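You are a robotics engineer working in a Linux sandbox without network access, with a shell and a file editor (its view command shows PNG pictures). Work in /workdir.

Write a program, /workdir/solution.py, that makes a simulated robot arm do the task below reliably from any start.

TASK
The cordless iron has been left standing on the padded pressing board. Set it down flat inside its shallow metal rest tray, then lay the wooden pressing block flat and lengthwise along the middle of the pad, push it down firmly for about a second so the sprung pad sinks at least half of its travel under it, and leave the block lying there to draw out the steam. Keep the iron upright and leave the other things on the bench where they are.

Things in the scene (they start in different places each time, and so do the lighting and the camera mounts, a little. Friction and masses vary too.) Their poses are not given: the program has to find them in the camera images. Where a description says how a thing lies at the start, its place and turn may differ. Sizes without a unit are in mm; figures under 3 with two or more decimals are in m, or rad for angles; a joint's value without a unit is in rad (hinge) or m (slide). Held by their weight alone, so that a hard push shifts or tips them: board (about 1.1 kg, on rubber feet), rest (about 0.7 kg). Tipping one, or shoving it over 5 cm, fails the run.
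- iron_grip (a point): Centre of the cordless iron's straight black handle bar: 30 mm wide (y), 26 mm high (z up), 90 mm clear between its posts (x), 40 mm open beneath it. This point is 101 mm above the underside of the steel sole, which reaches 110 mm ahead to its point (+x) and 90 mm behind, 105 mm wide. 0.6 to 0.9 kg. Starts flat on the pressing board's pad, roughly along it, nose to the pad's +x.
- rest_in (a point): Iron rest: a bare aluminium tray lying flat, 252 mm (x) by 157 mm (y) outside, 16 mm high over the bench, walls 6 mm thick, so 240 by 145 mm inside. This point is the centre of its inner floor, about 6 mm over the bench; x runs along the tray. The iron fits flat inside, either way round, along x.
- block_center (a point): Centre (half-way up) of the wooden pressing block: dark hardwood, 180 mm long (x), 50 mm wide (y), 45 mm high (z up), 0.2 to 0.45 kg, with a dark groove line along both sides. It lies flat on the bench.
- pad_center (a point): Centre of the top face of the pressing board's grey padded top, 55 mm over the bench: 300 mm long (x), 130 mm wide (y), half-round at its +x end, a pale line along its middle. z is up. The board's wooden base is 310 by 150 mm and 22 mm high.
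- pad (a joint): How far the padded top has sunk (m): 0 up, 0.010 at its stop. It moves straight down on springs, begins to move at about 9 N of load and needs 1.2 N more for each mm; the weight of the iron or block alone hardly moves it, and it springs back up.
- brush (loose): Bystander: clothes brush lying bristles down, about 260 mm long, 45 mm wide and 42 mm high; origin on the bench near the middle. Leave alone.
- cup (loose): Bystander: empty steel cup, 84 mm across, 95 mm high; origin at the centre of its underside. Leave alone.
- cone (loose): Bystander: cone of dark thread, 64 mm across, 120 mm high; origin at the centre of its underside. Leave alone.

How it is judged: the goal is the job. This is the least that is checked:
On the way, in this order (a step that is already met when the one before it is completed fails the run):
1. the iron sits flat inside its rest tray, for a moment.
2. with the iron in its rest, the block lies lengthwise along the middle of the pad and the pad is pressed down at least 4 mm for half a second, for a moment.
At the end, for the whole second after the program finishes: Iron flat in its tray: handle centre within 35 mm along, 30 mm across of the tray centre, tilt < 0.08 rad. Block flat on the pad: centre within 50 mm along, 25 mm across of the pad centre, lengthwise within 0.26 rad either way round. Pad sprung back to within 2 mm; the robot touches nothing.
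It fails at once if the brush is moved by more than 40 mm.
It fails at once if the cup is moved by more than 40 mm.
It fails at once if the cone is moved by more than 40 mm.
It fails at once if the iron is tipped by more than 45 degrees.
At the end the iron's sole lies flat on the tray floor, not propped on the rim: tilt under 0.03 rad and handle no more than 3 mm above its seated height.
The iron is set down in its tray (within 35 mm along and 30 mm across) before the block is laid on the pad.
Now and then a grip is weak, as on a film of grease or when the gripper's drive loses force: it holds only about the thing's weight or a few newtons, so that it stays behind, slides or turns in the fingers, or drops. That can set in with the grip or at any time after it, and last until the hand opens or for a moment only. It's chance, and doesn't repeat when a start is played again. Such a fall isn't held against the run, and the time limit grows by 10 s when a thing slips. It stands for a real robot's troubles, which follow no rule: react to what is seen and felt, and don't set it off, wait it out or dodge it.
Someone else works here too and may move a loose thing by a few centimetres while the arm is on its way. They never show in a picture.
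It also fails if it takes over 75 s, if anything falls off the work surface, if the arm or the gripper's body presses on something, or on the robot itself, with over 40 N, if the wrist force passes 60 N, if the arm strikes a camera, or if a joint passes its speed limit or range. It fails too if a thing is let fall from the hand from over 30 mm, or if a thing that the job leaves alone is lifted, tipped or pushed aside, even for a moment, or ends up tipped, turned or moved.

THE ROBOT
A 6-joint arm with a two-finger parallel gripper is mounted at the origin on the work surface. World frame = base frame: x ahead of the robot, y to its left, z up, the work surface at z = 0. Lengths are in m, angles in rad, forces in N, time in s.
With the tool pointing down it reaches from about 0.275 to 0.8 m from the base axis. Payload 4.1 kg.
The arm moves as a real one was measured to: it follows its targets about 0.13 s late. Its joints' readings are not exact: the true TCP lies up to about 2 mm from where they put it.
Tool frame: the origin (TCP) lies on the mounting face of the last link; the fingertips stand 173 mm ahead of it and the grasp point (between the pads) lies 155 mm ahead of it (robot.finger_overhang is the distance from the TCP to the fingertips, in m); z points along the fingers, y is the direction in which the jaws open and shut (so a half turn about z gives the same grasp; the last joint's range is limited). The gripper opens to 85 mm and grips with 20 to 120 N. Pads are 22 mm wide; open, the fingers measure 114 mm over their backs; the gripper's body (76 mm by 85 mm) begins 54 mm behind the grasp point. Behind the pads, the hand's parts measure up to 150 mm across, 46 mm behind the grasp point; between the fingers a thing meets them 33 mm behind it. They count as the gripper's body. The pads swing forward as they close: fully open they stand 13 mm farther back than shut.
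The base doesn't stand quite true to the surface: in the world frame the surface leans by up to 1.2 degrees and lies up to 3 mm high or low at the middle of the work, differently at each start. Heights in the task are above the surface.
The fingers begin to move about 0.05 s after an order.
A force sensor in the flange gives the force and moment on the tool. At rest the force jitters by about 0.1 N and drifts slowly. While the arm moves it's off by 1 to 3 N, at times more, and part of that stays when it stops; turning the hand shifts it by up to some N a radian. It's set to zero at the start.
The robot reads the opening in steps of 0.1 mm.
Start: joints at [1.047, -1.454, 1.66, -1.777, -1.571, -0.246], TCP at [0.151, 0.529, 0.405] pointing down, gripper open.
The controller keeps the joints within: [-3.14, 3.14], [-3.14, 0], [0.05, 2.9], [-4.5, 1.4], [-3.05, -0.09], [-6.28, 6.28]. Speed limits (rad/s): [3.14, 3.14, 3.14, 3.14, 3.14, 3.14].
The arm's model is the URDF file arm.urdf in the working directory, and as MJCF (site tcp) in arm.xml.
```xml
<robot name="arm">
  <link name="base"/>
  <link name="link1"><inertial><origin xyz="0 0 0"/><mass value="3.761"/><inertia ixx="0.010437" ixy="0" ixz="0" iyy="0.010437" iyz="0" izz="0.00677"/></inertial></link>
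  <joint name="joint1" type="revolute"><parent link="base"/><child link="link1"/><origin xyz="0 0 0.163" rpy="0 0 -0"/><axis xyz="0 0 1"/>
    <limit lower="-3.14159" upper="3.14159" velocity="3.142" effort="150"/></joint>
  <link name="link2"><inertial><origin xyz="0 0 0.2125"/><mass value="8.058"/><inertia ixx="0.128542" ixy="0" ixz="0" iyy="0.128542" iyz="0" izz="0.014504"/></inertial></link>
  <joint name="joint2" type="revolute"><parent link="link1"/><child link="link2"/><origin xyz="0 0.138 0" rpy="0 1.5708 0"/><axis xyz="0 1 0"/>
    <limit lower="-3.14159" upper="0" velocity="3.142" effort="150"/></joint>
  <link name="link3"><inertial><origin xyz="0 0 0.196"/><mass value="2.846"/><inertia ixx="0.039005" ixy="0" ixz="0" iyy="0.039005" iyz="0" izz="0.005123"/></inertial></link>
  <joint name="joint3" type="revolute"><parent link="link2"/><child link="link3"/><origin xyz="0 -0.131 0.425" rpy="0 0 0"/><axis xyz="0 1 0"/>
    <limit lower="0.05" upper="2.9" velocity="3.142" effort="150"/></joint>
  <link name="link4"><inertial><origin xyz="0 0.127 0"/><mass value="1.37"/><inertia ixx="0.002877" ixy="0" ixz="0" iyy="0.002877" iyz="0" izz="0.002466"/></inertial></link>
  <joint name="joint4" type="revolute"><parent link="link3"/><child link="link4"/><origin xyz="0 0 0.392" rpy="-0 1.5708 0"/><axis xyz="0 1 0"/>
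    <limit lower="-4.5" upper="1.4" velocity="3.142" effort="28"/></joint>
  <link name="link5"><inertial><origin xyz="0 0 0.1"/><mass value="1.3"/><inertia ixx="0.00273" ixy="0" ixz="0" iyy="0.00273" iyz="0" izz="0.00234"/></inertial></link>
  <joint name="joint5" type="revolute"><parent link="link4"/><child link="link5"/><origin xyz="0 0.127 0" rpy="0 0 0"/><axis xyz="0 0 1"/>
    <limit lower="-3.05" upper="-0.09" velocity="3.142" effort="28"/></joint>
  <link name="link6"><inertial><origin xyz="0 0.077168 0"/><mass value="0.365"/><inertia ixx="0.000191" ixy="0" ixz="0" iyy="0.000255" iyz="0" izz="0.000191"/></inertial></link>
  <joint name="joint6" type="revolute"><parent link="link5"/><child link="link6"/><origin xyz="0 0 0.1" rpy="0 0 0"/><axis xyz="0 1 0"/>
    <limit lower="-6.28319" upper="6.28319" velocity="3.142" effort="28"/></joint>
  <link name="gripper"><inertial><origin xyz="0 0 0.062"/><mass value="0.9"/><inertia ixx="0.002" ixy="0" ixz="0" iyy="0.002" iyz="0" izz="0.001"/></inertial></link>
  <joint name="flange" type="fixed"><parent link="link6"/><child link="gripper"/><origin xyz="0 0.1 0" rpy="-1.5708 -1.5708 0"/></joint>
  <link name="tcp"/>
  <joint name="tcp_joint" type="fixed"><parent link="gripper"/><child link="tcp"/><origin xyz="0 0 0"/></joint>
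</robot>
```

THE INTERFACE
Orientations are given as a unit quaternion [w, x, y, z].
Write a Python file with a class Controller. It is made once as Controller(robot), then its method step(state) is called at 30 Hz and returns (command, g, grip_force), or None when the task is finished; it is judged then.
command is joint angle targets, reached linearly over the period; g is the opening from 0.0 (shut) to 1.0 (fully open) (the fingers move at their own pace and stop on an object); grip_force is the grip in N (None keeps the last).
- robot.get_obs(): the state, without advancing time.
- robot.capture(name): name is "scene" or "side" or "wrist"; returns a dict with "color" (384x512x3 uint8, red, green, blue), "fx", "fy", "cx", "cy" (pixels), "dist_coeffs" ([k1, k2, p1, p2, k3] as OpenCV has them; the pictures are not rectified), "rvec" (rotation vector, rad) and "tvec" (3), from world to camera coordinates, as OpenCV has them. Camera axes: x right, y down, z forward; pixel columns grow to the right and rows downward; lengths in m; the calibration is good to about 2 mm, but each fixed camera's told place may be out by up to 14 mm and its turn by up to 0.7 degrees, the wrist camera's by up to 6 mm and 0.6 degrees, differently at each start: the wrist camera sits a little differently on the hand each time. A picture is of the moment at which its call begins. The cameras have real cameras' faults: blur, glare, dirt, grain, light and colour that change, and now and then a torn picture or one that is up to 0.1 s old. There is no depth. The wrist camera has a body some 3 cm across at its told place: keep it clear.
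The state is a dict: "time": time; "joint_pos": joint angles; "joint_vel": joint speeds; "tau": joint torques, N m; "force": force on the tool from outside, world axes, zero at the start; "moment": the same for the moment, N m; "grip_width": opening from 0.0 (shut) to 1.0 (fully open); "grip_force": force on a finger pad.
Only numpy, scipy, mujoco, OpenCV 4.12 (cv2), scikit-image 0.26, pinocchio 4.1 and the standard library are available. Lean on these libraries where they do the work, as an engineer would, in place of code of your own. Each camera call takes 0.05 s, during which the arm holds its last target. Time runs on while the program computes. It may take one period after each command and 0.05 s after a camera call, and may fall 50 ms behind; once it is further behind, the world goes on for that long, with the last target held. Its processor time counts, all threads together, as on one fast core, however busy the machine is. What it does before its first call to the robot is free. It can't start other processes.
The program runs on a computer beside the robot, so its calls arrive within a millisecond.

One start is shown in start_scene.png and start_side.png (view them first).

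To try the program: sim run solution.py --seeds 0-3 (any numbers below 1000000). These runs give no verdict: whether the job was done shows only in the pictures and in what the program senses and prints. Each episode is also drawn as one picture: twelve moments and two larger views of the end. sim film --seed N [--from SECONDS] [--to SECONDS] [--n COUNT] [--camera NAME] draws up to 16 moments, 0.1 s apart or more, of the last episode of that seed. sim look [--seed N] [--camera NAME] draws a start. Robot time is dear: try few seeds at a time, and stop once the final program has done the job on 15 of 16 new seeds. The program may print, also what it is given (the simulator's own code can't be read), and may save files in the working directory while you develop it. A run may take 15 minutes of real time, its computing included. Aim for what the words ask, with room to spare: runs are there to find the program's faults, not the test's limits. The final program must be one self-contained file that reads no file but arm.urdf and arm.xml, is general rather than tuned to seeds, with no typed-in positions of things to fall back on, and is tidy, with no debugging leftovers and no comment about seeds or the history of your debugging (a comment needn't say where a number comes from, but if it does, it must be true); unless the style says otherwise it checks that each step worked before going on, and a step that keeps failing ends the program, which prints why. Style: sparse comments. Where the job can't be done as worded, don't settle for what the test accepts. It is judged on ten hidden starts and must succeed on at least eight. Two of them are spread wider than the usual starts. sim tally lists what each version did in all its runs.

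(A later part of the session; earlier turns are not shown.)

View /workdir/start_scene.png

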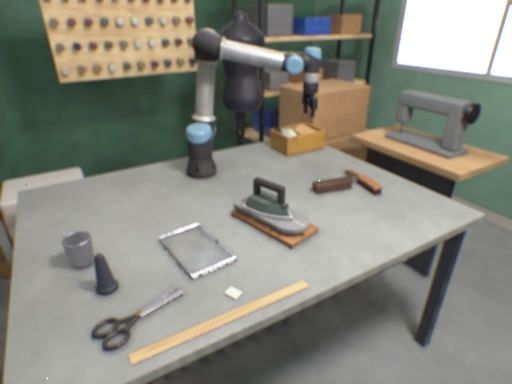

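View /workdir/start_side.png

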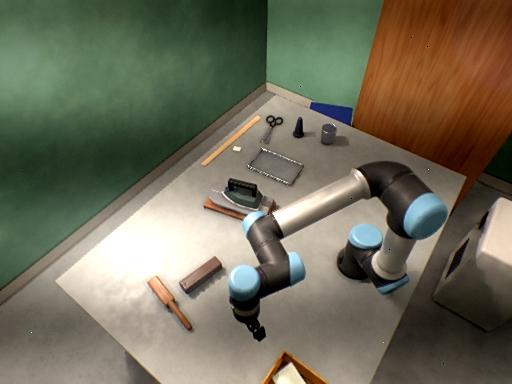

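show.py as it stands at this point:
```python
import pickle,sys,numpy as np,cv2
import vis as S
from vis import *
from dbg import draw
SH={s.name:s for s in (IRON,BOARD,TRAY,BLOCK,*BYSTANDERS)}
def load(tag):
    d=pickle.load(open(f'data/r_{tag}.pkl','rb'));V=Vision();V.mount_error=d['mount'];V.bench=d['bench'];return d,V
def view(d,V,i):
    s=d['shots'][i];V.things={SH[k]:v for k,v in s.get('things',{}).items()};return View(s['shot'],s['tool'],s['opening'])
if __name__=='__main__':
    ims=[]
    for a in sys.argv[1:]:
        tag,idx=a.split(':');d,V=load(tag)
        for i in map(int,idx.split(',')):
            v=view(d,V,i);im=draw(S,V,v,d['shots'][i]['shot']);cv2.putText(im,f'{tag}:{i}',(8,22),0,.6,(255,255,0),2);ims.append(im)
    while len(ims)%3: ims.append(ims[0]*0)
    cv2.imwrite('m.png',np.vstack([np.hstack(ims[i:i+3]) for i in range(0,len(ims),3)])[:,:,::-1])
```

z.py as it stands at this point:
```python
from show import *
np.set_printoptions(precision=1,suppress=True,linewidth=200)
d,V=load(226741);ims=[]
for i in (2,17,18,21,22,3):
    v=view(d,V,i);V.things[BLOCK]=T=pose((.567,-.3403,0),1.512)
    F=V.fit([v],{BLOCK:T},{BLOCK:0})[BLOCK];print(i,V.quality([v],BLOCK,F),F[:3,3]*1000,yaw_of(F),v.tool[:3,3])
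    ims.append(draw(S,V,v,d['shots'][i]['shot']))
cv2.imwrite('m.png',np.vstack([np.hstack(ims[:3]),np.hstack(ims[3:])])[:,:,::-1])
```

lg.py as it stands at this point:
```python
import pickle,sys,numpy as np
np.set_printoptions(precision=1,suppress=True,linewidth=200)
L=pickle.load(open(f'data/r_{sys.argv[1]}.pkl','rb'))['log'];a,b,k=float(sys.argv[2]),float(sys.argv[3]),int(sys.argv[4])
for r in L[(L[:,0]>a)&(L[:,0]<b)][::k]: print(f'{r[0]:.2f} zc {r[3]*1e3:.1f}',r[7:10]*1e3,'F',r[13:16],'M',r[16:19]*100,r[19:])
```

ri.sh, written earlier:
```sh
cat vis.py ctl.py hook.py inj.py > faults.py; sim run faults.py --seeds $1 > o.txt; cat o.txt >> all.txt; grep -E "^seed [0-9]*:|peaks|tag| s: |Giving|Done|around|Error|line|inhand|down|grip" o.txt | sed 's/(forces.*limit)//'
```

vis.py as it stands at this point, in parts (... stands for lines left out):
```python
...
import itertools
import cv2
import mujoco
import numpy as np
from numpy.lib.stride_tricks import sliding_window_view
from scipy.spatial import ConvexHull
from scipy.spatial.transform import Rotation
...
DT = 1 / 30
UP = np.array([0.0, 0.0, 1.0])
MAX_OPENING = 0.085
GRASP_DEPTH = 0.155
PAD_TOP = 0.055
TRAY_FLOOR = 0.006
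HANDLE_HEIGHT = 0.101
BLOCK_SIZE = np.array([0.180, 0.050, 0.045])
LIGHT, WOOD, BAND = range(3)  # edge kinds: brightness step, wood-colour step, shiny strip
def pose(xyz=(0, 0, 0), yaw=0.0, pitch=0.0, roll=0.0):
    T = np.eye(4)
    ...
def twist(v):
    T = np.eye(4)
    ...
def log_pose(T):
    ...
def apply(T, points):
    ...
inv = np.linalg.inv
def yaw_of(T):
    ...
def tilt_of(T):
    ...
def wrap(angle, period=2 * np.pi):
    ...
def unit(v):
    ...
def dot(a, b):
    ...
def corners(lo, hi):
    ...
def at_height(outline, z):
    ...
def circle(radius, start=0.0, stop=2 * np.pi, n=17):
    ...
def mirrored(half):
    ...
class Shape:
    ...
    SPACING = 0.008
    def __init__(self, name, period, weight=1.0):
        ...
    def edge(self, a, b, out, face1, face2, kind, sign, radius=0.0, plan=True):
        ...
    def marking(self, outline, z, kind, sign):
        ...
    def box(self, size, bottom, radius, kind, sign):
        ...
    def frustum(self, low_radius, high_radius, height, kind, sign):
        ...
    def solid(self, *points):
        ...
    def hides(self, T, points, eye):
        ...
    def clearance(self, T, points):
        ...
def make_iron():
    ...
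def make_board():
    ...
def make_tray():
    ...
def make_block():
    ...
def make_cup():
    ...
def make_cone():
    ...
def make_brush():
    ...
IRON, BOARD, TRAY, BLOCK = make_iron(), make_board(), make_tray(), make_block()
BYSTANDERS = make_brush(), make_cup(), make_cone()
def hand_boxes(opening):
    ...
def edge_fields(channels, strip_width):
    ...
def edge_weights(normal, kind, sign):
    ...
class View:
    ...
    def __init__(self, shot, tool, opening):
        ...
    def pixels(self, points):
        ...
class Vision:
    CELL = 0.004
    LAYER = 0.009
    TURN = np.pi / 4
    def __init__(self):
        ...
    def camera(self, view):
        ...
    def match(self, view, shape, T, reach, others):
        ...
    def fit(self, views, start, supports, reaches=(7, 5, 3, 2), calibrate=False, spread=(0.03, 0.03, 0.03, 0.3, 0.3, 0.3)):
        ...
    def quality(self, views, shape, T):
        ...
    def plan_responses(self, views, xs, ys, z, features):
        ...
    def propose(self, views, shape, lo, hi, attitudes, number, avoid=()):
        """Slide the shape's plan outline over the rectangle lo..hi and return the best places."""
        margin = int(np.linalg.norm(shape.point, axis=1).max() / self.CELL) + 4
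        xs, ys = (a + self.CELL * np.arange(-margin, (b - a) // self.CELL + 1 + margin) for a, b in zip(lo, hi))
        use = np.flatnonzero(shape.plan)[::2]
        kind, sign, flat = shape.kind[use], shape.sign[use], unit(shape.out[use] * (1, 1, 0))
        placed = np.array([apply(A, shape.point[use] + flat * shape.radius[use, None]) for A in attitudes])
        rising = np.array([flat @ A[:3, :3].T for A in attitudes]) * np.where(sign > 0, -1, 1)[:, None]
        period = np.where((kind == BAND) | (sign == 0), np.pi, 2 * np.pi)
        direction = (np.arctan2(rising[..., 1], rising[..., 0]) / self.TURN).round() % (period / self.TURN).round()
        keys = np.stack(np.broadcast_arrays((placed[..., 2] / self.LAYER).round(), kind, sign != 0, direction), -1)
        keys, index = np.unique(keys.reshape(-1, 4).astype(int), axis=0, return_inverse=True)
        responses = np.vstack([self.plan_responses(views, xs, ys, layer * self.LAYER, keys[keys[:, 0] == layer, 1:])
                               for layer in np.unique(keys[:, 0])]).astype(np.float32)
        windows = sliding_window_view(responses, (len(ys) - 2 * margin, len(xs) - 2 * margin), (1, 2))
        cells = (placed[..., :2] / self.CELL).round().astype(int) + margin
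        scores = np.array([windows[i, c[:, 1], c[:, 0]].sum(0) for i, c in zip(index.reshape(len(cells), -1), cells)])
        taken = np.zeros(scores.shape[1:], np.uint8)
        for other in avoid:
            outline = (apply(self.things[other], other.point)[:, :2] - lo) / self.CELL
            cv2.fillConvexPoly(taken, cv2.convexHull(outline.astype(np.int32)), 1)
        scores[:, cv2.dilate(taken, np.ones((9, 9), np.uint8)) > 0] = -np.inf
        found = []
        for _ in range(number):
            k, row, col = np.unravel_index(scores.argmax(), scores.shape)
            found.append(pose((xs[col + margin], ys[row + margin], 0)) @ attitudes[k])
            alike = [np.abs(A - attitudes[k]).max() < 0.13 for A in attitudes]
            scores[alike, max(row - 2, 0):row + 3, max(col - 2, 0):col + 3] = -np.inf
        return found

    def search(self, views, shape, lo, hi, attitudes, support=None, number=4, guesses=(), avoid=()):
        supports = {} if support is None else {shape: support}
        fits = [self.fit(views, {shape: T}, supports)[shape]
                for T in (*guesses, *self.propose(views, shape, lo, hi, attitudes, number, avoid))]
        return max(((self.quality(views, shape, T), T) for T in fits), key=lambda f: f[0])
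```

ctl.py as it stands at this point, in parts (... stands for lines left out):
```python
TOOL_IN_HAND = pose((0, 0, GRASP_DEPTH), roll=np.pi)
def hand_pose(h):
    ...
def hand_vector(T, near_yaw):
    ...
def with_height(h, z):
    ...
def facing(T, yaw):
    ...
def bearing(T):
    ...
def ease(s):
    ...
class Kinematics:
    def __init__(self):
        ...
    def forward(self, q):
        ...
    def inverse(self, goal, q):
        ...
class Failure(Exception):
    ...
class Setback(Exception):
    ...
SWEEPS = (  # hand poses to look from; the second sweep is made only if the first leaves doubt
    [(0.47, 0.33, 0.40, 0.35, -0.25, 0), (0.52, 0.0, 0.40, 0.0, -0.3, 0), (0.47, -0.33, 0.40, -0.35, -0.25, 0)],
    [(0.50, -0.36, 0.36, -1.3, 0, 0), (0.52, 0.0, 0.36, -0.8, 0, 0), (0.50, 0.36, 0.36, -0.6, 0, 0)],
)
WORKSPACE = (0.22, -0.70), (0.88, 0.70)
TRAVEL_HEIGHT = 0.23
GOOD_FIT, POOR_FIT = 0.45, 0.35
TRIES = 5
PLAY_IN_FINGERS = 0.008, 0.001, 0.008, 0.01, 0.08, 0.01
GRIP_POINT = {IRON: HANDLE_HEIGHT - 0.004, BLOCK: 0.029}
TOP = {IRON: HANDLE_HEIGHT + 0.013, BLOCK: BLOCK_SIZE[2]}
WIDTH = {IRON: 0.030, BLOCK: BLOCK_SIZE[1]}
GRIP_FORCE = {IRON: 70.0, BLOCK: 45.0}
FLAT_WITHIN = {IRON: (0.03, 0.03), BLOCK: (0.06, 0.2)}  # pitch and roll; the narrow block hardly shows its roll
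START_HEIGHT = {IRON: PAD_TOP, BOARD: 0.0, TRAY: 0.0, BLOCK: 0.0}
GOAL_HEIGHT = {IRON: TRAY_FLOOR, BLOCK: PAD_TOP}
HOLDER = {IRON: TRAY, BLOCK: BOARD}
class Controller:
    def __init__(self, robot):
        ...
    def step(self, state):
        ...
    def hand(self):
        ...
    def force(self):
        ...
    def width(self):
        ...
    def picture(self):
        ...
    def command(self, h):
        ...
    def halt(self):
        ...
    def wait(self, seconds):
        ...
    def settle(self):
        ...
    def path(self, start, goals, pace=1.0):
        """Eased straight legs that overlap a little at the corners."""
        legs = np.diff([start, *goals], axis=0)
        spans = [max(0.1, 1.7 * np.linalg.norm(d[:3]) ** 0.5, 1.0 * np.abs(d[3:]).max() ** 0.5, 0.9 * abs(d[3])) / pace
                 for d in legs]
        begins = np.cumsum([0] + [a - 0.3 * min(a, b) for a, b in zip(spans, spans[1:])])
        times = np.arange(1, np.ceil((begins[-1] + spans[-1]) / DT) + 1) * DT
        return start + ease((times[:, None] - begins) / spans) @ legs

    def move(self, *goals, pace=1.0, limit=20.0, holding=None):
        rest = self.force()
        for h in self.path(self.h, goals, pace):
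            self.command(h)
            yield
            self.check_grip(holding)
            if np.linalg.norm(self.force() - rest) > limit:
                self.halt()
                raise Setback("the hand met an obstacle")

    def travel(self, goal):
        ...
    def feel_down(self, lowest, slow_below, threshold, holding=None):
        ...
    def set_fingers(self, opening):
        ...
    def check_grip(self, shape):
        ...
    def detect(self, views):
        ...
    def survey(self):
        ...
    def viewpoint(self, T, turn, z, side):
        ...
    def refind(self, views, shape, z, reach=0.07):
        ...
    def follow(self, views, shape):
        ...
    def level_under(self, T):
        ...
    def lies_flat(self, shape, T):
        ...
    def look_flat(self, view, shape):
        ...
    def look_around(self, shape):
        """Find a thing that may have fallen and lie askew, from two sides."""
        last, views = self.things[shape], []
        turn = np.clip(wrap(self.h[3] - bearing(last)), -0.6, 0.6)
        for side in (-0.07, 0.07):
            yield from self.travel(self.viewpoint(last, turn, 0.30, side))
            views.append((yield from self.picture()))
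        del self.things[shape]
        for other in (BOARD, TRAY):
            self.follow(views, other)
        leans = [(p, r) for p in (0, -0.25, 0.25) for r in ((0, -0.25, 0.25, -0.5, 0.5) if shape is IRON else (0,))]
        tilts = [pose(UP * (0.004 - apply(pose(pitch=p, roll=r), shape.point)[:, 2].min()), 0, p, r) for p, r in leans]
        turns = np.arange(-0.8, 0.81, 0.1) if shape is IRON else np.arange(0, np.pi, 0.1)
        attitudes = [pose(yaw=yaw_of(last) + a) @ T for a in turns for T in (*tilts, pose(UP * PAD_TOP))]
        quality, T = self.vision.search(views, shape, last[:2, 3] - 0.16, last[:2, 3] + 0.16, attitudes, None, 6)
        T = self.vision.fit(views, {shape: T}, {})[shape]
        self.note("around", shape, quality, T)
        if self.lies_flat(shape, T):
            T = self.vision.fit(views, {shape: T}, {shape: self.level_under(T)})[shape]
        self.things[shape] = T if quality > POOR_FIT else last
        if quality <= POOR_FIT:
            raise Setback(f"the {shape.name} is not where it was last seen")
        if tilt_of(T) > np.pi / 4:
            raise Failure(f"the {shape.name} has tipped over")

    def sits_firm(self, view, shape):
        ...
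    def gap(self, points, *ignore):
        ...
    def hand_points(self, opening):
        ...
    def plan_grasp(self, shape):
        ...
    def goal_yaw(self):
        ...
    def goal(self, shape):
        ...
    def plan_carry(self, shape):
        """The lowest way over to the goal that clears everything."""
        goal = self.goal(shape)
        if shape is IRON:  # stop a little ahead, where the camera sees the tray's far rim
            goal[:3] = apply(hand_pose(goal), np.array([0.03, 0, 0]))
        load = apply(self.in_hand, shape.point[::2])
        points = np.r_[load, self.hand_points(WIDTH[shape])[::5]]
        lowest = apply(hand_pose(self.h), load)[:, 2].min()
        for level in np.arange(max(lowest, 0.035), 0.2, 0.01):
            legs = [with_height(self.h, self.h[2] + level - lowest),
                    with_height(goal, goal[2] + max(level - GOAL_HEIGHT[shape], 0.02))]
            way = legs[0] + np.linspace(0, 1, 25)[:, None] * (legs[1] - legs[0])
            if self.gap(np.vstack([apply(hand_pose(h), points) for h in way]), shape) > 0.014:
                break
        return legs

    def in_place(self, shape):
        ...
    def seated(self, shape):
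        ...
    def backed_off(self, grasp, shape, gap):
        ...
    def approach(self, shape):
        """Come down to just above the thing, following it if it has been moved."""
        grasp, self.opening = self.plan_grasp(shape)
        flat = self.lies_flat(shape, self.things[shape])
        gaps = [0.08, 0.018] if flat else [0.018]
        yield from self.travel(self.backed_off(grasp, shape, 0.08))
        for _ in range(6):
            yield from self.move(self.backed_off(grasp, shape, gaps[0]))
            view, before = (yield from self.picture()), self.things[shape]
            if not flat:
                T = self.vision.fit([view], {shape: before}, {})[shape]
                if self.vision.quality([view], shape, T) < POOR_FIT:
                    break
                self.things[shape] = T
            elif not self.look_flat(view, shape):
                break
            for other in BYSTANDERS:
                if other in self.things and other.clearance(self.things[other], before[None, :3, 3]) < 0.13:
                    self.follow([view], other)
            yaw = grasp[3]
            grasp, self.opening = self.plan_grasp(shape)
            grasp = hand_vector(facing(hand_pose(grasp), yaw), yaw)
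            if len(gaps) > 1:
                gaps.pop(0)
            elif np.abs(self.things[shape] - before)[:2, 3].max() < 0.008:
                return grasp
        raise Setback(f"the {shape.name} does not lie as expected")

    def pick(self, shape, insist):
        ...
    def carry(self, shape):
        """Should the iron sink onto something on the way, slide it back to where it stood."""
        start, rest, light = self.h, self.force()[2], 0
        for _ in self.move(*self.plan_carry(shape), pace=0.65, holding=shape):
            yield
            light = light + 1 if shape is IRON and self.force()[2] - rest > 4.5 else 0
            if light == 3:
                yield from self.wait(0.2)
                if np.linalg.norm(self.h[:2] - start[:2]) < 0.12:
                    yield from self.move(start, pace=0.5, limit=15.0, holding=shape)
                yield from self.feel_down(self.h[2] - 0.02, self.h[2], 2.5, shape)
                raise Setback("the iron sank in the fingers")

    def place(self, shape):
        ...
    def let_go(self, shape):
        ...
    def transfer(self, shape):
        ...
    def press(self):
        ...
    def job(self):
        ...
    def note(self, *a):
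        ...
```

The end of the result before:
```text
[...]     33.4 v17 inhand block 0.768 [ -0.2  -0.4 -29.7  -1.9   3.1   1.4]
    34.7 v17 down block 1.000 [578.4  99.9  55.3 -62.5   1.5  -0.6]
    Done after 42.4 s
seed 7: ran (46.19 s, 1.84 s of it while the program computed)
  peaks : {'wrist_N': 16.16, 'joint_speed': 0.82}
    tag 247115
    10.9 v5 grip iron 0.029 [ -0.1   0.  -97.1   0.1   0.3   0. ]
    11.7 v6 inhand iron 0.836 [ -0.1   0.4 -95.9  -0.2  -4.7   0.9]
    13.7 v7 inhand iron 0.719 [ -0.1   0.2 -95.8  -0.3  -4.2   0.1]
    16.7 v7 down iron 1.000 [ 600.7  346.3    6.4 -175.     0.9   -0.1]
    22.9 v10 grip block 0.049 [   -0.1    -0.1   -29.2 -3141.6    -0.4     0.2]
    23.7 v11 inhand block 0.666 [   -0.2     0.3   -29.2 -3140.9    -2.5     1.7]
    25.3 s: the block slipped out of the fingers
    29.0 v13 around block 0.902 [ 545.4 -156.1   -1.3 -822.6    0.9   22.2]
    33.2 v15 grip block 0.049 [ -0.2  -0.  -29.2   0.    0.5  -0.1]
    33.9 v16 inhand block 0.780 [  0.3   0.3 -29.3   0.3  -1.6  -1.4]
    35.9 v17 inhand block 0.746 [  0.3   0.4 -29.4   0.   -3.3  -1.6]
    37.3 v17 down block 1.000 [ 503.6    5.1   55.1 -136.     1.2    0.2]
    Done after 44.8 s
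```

```bash
cd /workdir; python show.py 256594:8,9,10,11,12,14 239088:12,13,15; grep -A14 "17.2 v8" o.txt | head -20
```

View /workdir/m.png

```text
    17.2 v8 refind iron 0.514 [519.3 433.2   6.1  29.3   0.4   0.4]
    17.2 v8 free iron 0.670 [519.1 433.7   7.8  38.4  12.8  52.1]
    17.2 v8 stayed tray 0.750 [530.8 404.   -0.   33.    0.1   0. ]
    17.2 s: the iron is not seated
    20.2 v10 stayed board 0.910 [595.9 143.4  -0.4 228.4   0.   -1. ]
    20.2 v10 stayed tray 0.663 [530.5 404.    0.   35.4   0.5   0.2]
    20.2 v10 around iron 0.615 [521.6 443.6   1.8  32.2 -46.8 334.8]
    20.2 v10 place iron 0.000 [ -9.1  42.5   1.7   0.8 -46.8 335.2]
    24.0 v11 grip iron 0.033 [ -0.6   0.2 -97.6  -0.2   1.6   0.6]
    24.7 v12 inhand iron 0.200 [ -0.3  -1.  -89.2  -4.5   0.    0.1]
    26.2 s: the iron slid in the fingers
    29.9 v14 stayed board 0.908 [595.9 143.4  -0.4 228.4  -0.   -1. ]
    29.9 v14 stayed tray 0.813 [530.6 403.9  -0.1  35.5   0.3   0. ]
    29.9 v14 around iron 0.818 [524.3 410.7   5.4 -11.    1.1  -0.1]
    29.9 v14 place iron 0.000 [ -7.3   9.5   5.6 -42.3   0.1   0.4]
    32.6 v15 refind block 0.888 [ 481.  -324.5    0.3  331.5    0.7   -0. ]
    32.6 v15 free block 0.877 [ 480.5 -324.7   -0.   331.9    9.9    1. ]
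```

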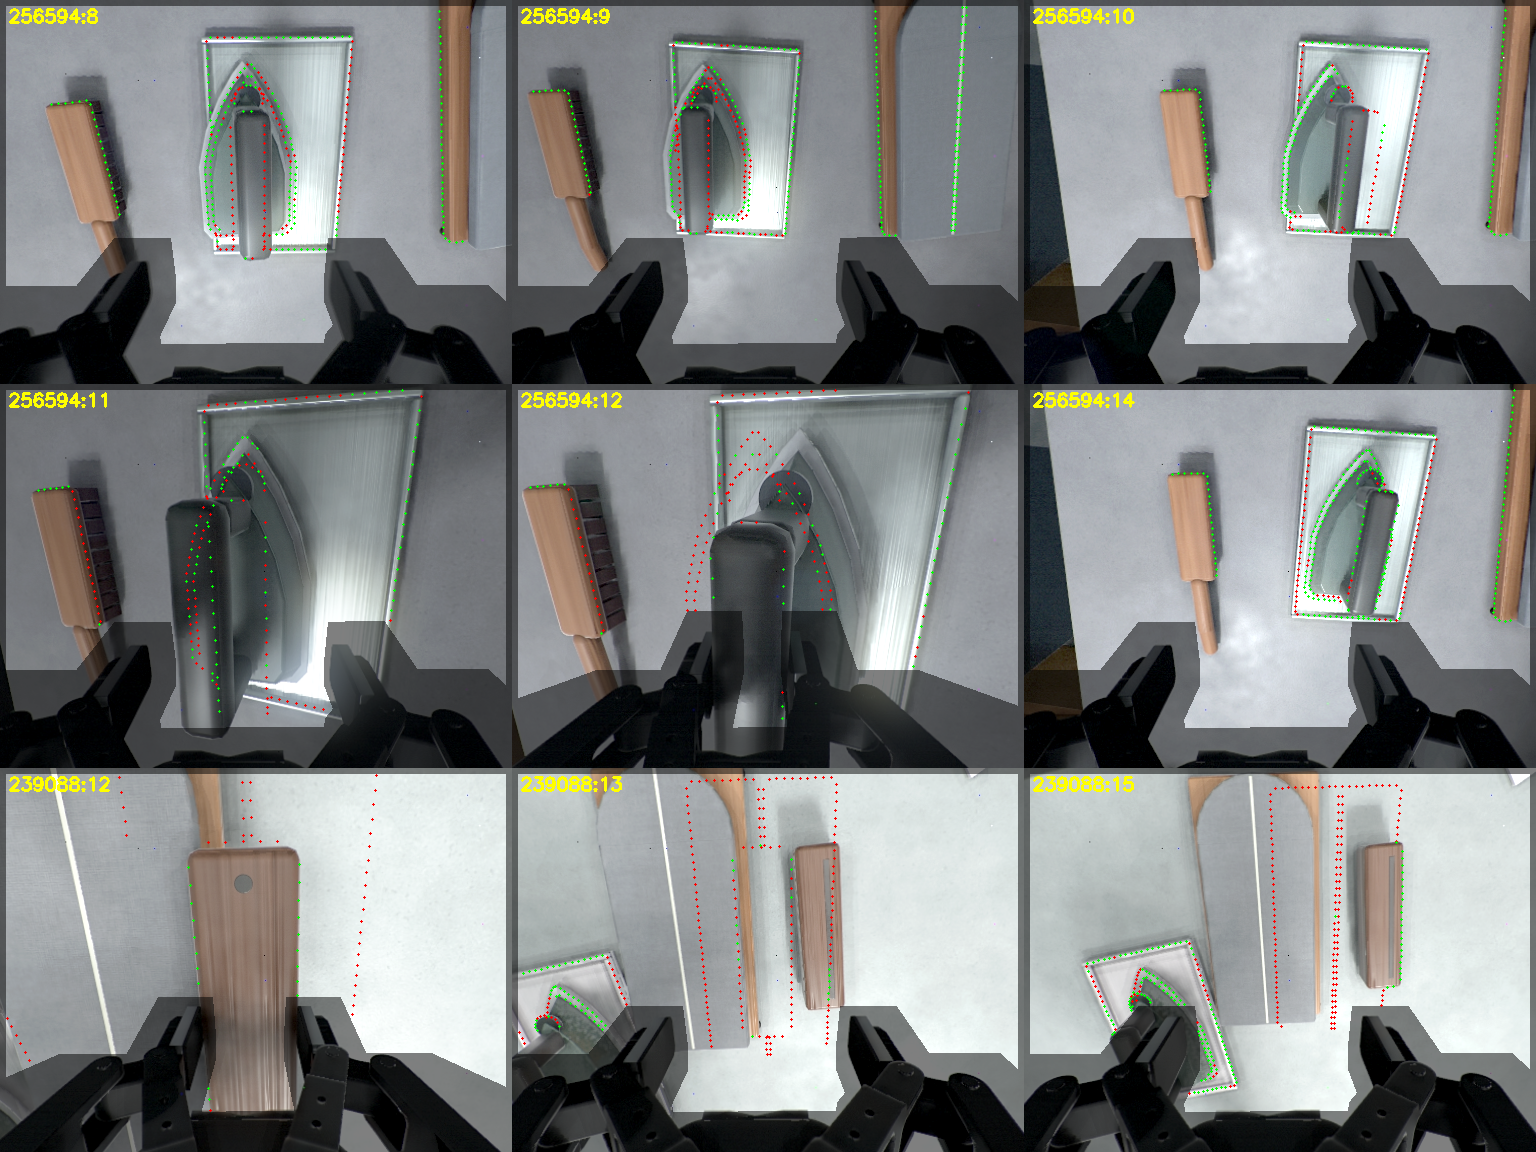

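```bash
cd /workdir; python - <<'E'
def rep(s,a,b):
    assert a in s,a
    return s.replace(a,b)
s=open('vis.py').read()
s=rep(s,"alike = [np.abs(A - attitudes[k]).max() < 0.13 for A in attitudes]","alike = np.abs(np.array(attitudes) - attitudes[k]).max((1, 2)) < 0.13")
s=rep(s,"""        supports = {} if support is None else {shape: support}
        fits = [self.fit(views, {shape: T}, supports)[shape]
""","""        supports, reaches = ({}, (10, 7, 5, 4, 3, 2)) if support is None else ({shape: support}, (7, 5, 3, 2))
        fits = [self.fit(views, {shape: T}, supports, reaches)[shape]
""")
s+='''
    def search_askew(self, views, shape, last):
        """Search near its last pose for a thing that may lean on an edge."""
        leans = [(p, 0) for p in (0, 0.07, 0.16, 0.27, 0.4)]
        turns = np.arange(0, np.pi, 0.1)
        if shape is IRON:
            leans += [(0, r) for r in (0.11, 0.25, 0.4, 0.55)] + [(0.15, 0.2), (0.15, 0.4)]
            turns = np.arange(-0.8, 0.81, 0.1)
        tilts = [pose(UP * PAD_TOP)]
        for pitch, roll in sorted({(a * p, b * r) for p, r in leans for a in (1, -1) for b in (1, -1)}):
            lowest = apply(pose(pitch=pitch, roll=roll), shape.point * (1, 1, 0))[:, 2].min()
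            tilts.append(pose(UP * (0.003 - lowest), 0, pitch, roll))
        attitudes = [pose(yaw=yaw_of(last) + turn) @ T for turn in turns for T in tilts]
        return self.search(views, shape, last[:2, 3] - 0.16, last[:2, 3] + 0.16, attitudes, None, 8, [last])
'''
open('vis.py','w').write(s)
s=open('ctl.py').read()
a=s.index("        leans = ");b=s.index('        self.note("around"')
s=s[:a]+"        quality, T = self.vision.search_askew(views, shape, last)\n"+s[b:]
s=rep(s,'''"""The lowest way over to the goal that clears everything."""''','''"""The lowest way over to the goal that clears everything, even if the load slides down a little."""''')
s=rep(s,"""        lowest = apply(hand_pose(self.h), load)[:, 2].min()
""","""        lowest = apply(hand_pose(self.h), load)[:, 2].min()
        standing_on = {PAD_TOP: BOARD, TRAY_FLOOR: TRAY}.get(self.level_under(self.things[shape]))
""")
s=rep(s,"""            if self.gap(np.vstack([apply(hand_pose(h), points) for h in way]), shape) > 0.014:
                break
""","""            swept = np.vstack([apply(hand_pose(h), points) for h in way])
            if min(self.gap(swept, shape), self.gap(swept - UP * 0.022, shape, standing_on)) > 0.014:
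                break
""")
s=rep(s,"np.arange(max(lowest, 0.035), 0.2, 0.01)","np.arange(max(lowest, 0.035), 0.2, 0.006)")
s=rep(s,"np.linspace(0, 1, 25)","np.linspace(0, 1, 20)")
open('ctl.py','w').write(s)
E
cat > z.py <<'E'
from show import *
import time
np.set_printoptions(precision=1,suppress=True,linewidth=200)
for tag,idx,sh in [(256594,(9,10),IRON),(233057,(9,10),IRON),(248279,(7,8),IRON),(243834,(7,8),IRON),(229905,(19,20),BLOCK),(247115,(12,13),BLOCK)]:
    d,V=load(tag);vs=[view(d,V,i) for i in idx[::-1]];last=V.things.pop(sh)
    for off in (0,.03):
        t=time.process_time();q,T=V.search_askew(vs,sh,pose((off,off,0))@last@pose(yaw=off*5));print(tag,round(q,2),T[:3,3]*1000,T[2,:2]*1000,time.process_time()-t)
E
OMP_NUM_THREADS=1 python z.py
```

```text
256594 0.83 [521.2 439.6  10.9] [ -1.3 109.9] 1.729933645
256594 0.83 [521.2 439.6  10.9] [ -1.3 110. ] 1.3188123320000003
233057 0.75 [ 552.1 -251.3    8.6] [62.4  0.5] 1.2383387519999998
233057 0.74 [ 552.1 -251.3    8.6] [61.5 -0.1] 1.2632188740000005
248279 0.85 [ 585.9 -142.8   -0.6] [-4.3  1.2] 1.5030155869999993
248279 0.85 [ 585.9 -142.8   -0.7] [-4.   1.2] 1.4964735109999996
243834 0.85 [586.7 -68.3  55.5] [-0.8  2.6] 1.8035050010000013
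243834 0.85 [586.7 -68.3  55.5] [-0.8  2.8] 1.801946769999999
229905 0.87 [565.5 102.2   1.1] [20.2 11.3] 1.2750422220000015
229905 0.87 [565.6 102.    1.5] [-23.2 -13.1] 1.277178533999999
247115 0.9 [ 545.4 -156.1   -1.4] [-0.8 21.8] 1.2468470470000028
247115 0.9 [ 545.4 -156.1   -1.3] [-0.6 22. ] 1.2242695270000006
```

```bash
cd /workdir; grep -E "(stayed|refind) (cup|cone|brush)" all.txt | head -30; python - <<'E'
def rep(s,a,b):
    assert a in s,a
    return s.replace(a,b)
s=open('ctl.py').read()
s=rep(s,"0.9 * abs(d[3])","1.05 * abs(d[3])")
s=rep(s,"pace=1.0, limit=20.0","pace=1.0, limit=14.0")
s=rep(s,"""            if np.linalg.norm(self.force() - rest) > limit:
""","""            rest += (self.force() - rest) * DT / 0.6  # the sensor's zero wanders as the hand turns
            if np.linalg.norm(self.force() - rest) > limit:
""")
s=rep(s,"""            if len(gaps) > 1:
                gaps.pop(0)
""","""            if len(gaps) > 1:
                gaps.pop(0)
                if self.level_under(before) == PAD_TOP:
                    self.follow([view], BOARD)
""")
s=rep(s,"pace=0.5, limit=15.0, holding","pace=0.5, holding")
open('ctl.py','w').write(s)
E
cat > plan.txt <<'E'
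PLAN.update({243834:('loose',IRON,.72,.35),229905:('off',BLOCK,0,.085,1.57),248279:('loose',IRON,.62,9),247115:('loose',BLOCK,1.75,.35)})
E
cat >> inj.py <<'E'
    def detect(s,views):
        q=super().detect(views)
        return 0.4 if s.tag==256594 and len(views)==3 else q
E
sh ri.sh 0,1,4,6,7
```

```text
    20.0 v9 stayed cup 0.157 [ 448.5 -535.4   -0.   -33.8   -0.    -0. ]
    20.0 v9 refind cup 0.198 [ 478.2 -485.3   -0.   -73.6   -0.    -0.1]
    20.9 v10 stayed cup 0.000 [ 443.7 -544.    -0.    22.3    0.     0. ]
    20.9 v10 refind cup 0.116 [ 500.1 -484.7   -0.   -69.2   -0.1   -0.1]
    20.4 v9 stayed cup 0.466 [ 453.2 -552.2   -0.1 -245.2    0.7   -0.7]
    20.4 v9 refind cup 0.478 [ 453.1 -551.3   -0.    71.     0.8   -0.6]
    20.4 v9 stayed cone 0.528 [ 607.5 -564.     0.  -136.9    0.    -0. ]
    20.4 v9 refind cone 0.528 [ 607.5 -564.     0.  -136.9    0.    -0. ]
    21.4 v10 stayed cup 0.479 [ 453.  -552.3   -0.1 -275.5    0.3   -0.8]
    21.4 v10 refind cup 0.479 [ 453.  -552.3   -0.1 -275.5    0.3   -0.8]
    21.4 v10 stayed cone 0.343 [ 605.7 -563.9   -0.  -199.9   -0.    -0. ]
    21.4 v10 refind cone 0.343 [ 605.7 -563.9   -0.  -199.9   -0.    -0. ]
seed 0: ran (45.88 s, 2.16 s of it while the program computed)
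  peaks : {'wrist_N': 15.63, 'joint_speed': 0.82}
    tag 243834
    11.4 v5 grip iron 0.029 [ -0.1   0.  -97.1   0.1   0.3  -0. ]
    12.1 v6 inhand iron 0.738 [  0.1   0.6 -97.5  -1.8 -14.2  -3.6]
    13.4 s: the iron slipped out of the fingers
    16.4 v8 around iron 0.793 [ 580.5 -204.4   -1.7 -269.5   -1.     1.9]
    20.4 v10 grip iron 0.029 [ -0.2   0.2 -97.3   0.1   0.7   0.3]
    21.2 v11 inhand iron 0.710 [ -0.1   1.1 -97.3  -2.3  -1.8  -2.5]
    23.1 v12 inhand iron 0.616 [ -0.2   0.8 -95.1   1.3  11.4   0.5]
    25.7 v12 down iron 1.000 [ 538.1 -409.4    6.  -405.9    1.6    0.2]
    31.8 v15 grip block 0.049 [  -0.    -0.2  -29.2 3141.6   -0.     0.5]
    32.5 v16 inhand block 0.729 [   -0.1     0.3   -28.  -3138.5    -5.4     2.2]
    35.2 v17 inhand block 0.755 [   -0.      0.4   -28.2 -3140.2    -5.      2.4]
    36.9 v17 down block 1.000 [ 582.5  -65.5   54.7 2901.    -1.1    1.1]
    Done after 44.5 s
seed 1: ran (53.09 s, 3.21 s of it while the program computed)
  peaks : {'wrist_N': 15.58, 'joint_speed': 0.7}
    tag 256594
    16.2 v8 grip iron 0.029 [ -0.   -0.  -97.1  -0.1   0.1   0. ]
    16.9 v9 inhand iron 0.746 [ -0.2  -0.  -96.7  -1.5  -1.    2.7]
    18.8 v10 inhand iron 0.749 [ -0.4  -0.3 -96.1  -0.1   1.7   0.6]
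    21.1 v10 down iron 1.000 [520.2 432.2  14.9  29.4   2.2  -1.2]
    22.5 s: the iron is not seated
    25.5 v13 around iron 0.836 [521.2 438.2   9.8  43.6   0.3 108.5]
    28.9 v14 grip iron 0.029 [ -0.1  -0.1 -97.2  -0.    0.3  -0.1]
    29.7 v15 inhand iron 0.712 [ -0.3  -0.2 -97.1  -0.5   1.5   1.6]
    30.6 v16 inhand iron 0.709 [ -0.3  -0.2 -96.6  -0.8   2.2   1.7]
    32.7 v16 down iron 1.000 [521.2 400.3   5.8  29.4   1.8  -0.8]
    38.8 v19 grip block 0.049 [ -0.    0.1 -29.2  -0.    0.2   0.4]
    39.6 v20 inhand block 0.744 [ -0.1   0.1 -28.7  -1.1  -0.3   0.7]
    42.3 v21 inhand block 0.746 [  0.    0.1 -28.7  -1.7  -5.2   0.6]
    44.1 v21 down block 1.000 [594.6 142.4  52.7 226.7   1.2  -0.5]
    Done after 51.7 s
seed 4: ran (65.97 s, 3.28 s of it while the program computed)
  peaks : {'wrist_N': 15.4, 'joint_speed': 0.82}
    tag 239088
    11.1 v5 grip iron 0.029 [ -0.1   0.1 -97.2   0.1   0.3   0.1]
    11.8 v6 inhand iron 0.739 [  0.2   0.2 -97.2  -0.2  -0.9  -1.1]
    13.6 v7 inhand iron 0.639 [  0.2   0.3 -98.   -0.7  -2.3  -0.9]
    16.8 v7 down iron 1.000 [583.6 271.    4.8  -8.9   1.5   0.6]
    22.8 v10 grip block 0.049 [  0.    0.2 -29.2   0.   -0.1   0.6]
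    23.6 v11 inhand block 0.783 [  0.3   0.5 -29.2  -0.1  -2.4  -0.6]
    24.1 s: the block slipped out of the fingers
    28.2 v13 around block 0.817 [ 478.3 -382.6   -0.4  956.3    6.2   23.9]
    32.8 v15 grip block 0.049 [  0.    0.2 -29.2  -0.   -0.1   0.6]
    33.5 v16 inhand block 0.804 [ -0.5   0.4 -45.9   0.2  17.4  -0.3]
    33.6 s: the block slid in the fingers
    37.3 v18 around block 0.816 [  477.8  -382.2    -0.4 -2187.2    -4.7   -25.4]
    42.0 v20 grip block 0.049 [    0.      0.2   -29.2 -3141.6     0.1    -0.6]
    42.7 v21 inhand block 0.804 [  -0.5    0.4  -45.7 3141.4  -19.7    0.3]
    43.3 s: the block slipped out of the fingers
    47.4 v23 around block 0.819 [  477.2  -381.8    -0.6 -2187.1   -11.9   -24.3]
    52.2 v25 grip block 0.049 [    0.      0.2   -29.2 -3141.6     0.1    -0.6]
    52.9 v26 inhand block 0.783 [   0.3    0.5  -29.2 3141.4    2.2    0.6]
    55.7 v27 inhand block 0.650 [    1.4     0.4   -29.2 -3141.6     3.2     0.1]
    57.5 v27 down block 1.000 [ 701.     1.3   53.2 2934.2   -0.6   -1.3]
    Done after 64.6 s
seed 6: ran (31.42 s, 2.88 s of it while the program computed)
  peaks : {'wrist_N': 7.93, 'joint_speed': 0.82}
    tag 248279
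    11.0 v5 grip iron 0.029 [ -0.1  -0.1 -97.1  -0.    0.3  -0.1]
    11.8 v6 inhand iron 0.671 [ -0.1  -0.3 -97.2  -1.3   2.1   1.4]
    14.7 s: the iron sank in the fingers
    17.6 v8 around iron 0.353 [593.7 -57.5  15.5  34.5  88.4 202.4]
    19.9 s: the iron does not lie as expected
    22.7 v11 around iron 0.312 [596.1 -57.8  12.4  46.7  22.  250.7]
    22.7 s: the iron is not where it was last seen
    26.2 v13 around iron 0.316 [596.2 -57.5  12.6  47.4  19.4 254.7]
    26.2 s: the iron is not where it was last seen
    29.8 v15 around iron 0.307 [596.3 -57.4  12.4  49.4  17.2 254.2]
    29.8 s: the iron is not where it was last seen
    Giving up: the iron could not be put in its place in 5 tries
seed 7: ran (47.53 s, 2.01 s of it while the program computed)
  peaks : {'wrist_N': 16.04, 'joint_speed': 0.82}
    tag 247115
    11.1 v5 grip iron 0.029 [ -0.1   0.  -97.1   0.1   0.3   0. ]
    11.9 v6 inhand iron 0.835 [ -0.1   0.3 -95.9  -0.2  -4.6   1. ]
    13.9 v7 inhand iron 0.724 [ -0.1   0.2 -95.9  -0.2  -4.3   0.1]
    16.9 v7 down iron 1.000 [ 600.7  346.3    6.4 -175.1    1.    -0.1]
    23.3 v10 grip block 0.049 [   -0.1    -0.1   -29.2 -3141.6    -0.4     0.2]
    24.0 v11 inhand block 0.741 [   -0.1     0.3   -29.2 -3140.8    -2.4     1.6]
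    26.3 s: the block slipped out of the fingers
    29.9 v13 around block 0.863 [ 514.2 -123.    -1.7 -434.7    0.5   10.9]
    34.0 v15 grip block 0.049 [-40.2   0.1 -29.2  -0.    0.6   0.1]
    34.7 v16 inhand block 0.690 [-40.2   0.4 -30.3   2.3  -7.5  -0.2]
    36.5 v17 inhand block 0.746 [-40.1   0.3 -30.4   2.  -11.5  -0.7]
    38.4 v17 down block 1.000 [ 503.6    5.1   55.3 -136.     1.2    0.2]
    Done after 46.2 s
```

```bash
cd /workdir; sim film --seed 6 --from 12.2 --to 16 --n 16 --camera scene; python lg.py 248279 12.2 15.6 3; python show.py 248279:7,8,9
```

View /workdir/m.png

```text
picture: /workdir/pics/part_0_6.png
12.22 zc 170.1 [607.6  92.6 169.1] F [ 2.1 -3.3 -6.9] M [ 11.7 -15.1  15.6] [28.9 72.1]
12.32 zc 170.5 [606.2  80.4 169.4] F [ 3.2 -3.4 -6.5] M [ 14.3 -15.   17.2] [28.9 72.1]
12.42 zc 171.1 [604.1  60.4 169.7] F [ 2.1 -2.9 -7.1] M [ 18.7 -19.6  17.8] [28.9 72.1]
12.52 zc 171.7 [601.2  32.3 170.5] F [ 3.7 -3.8 -0.8] M [ -4.2 -14.5  19.9] [32.7  0. ]
12.62 zc 172.0 [597.7  -1.9 171.5] F [  4.1 -11.9   1.2] M [-106.8  -40.1   17.7] [33.   0.8]
12.72 zc 172.0 [595.4 -19.5 171.9] F [ 1.8 -5.2 -0.3] M [-33.7  -7.5  17.3] [33.  0.]
12.82 zc 172.0 [594.8 -23.5 172. ] F [ 1.9 -4.4  0. ] M [-17.6  -7.7  16.3] [33.  0.]
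12.92 zc 172.0 [594.6 -24.2 172. ] F [ 2.4 -3.9 -0. ] M [-12.5  -8.5  15. ] [33.  0.]
13.02 zc 171.3 [594.6 -24.3 172. ] F [ 2.7 -3.6 -0.4] M [-11.6  -9.8  15.1] [33.  0.]
13.12 zc 170.1 [594.6 -24.3 171.4] F [ 2.5 -4.5 -0.1] M [-12.7  -8.7  15.6] [33.  0.]
13.22 zc 168.9 [594.6 -24.3 170.3] F [ 3.  -4.1  0.2] M [-14.6  -9.9  18.1] [33.  0.]
13.32 zc 167.7 [594.6 -24.3 169.1] F [ 2.6 -5.  -0.3] M [-14.3 -10.1  17.6] [33.  0.]
13.42 zc 166.5 [594.6 -24.3 167.9] F [ 2.2 -4.7 -0.1] M [-14.1  -9.   16.7] [33.  0.]
13.52 zc 165.3 [594.6 -24.3 166.7] F [ 2.6 -4.5 -0.3] M [-14.7  -8.7  17.2] [33.  0.]
13.62 zc 164.1 [594.6 -24.3 165.5] F [ 2.2 -5.   0.2] M [-17.5  -7.7  17.9] [33.  0.]
13.72 zc 162.9 [594.6 -24.3 164.3] F [ 2.6 -5.2  0.1] M [-16.2  -9.   17.5] [33.  0.]
13.82 zc 161.7 [594.6 -24.3 163.1] F [ 2.2 -4.4  1. ] M [-16.1  -5.8  15.9] [33.  0.]
13.92 zc 160.5 [594.6 -24.3 161.9] F [ 2.3 -5.1 -0. ] M [-15.5  -9.   17.6] [33.  0.]
14.02 zc 159.3 [594.6 -24.3 160.7] F [ 2.5 -5.   0. ] M [-15.7  -8.6  17.9] [33.  0.]
14.12 zc 158.1 [594.6 -24.3 159.5] F [ 2.3 -4.5  0.7] M [-15.2  -7.7  16.9] [33.  0.]
14.22 zc 156.9 [594.6 -24.3 158.3] F [ 2.2 -4.1  0.6] M [-13.5  -7.7  15.3] [33.  0.]
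14.32 zc 155.7 [594.6 -24.3 157.1] F [ 2.4 -4.1  0.5] M [-14.9  -7.3  16. ] [33.  0.]
14.42 zc 154.5 [594.6 -24.3 155.9] F [ 2.1 -4.   0.4] M [-14.6  -7.6  15.5] [33.  0.]
14.52 zc 153.3 [594.6 -24.3 154.7] F [ 2.1 -4.5  0.7] M [-15.5  -7.1  16. ] [33.  0.]
14.62 zc 152.1 [594.6 -24.3 153.5] F [ 1.7 -4.5  0.8] M [-17.5  -4.4  15.6] [33.  0.]
14.72 zc 151.7 [594.6 -24.3 152.4] F [ 2.8 -4.7  0.3] M [-16.6  -7.7  16.9] [33.  0.]
14.82 zc 151.9 [594.6 -24.3 151.8] F [ 2.2 -5.   0.7] M [-17.7  -7.2  17.6] [33.  0.]
14.92 zc 151.9 [594.6 -24.3 151.8] F [ 2.3 -4.9  0.9] M [-16.9  -7.2  17. ] [43.8  0. ]
15.02 zc 151.9 [594.6 -24.3 151.9] F [ 2.4 -4.6  0.9] M [-16.6  -8.1  17.5] [54.9  0. ]
15.12 zc 151.9 [594.6 -24.3 151.9] F [ 2.6 -4.8  0.7] M [-17.   -7.7  17.4] [55.  0.]
15.22 zc 156.2 [594.5 -24.3 152. ] F [ 3.  -4.7  0.4] M [-17.9  -7.6  17.6] [55.  0.]
15.32 zc 177.7 [594.3 -24.3 156.5] F [ 2.7 -4.7 -2. ] M [-14.9  -9.8  17.8] [55.  0.]
15.42 zc 214.4 [594.4 -24.3 174.5] F [ 2.4 -3.9 -1.8] M [-14.6  -7.9  16.3] [55.  0.]
15.52 zc 253.1 [595.  -24.4 206.8] F [ 2.1 -6.1 -0.1] M [-15.8  -8.1  16.5] [55.  0.]
```

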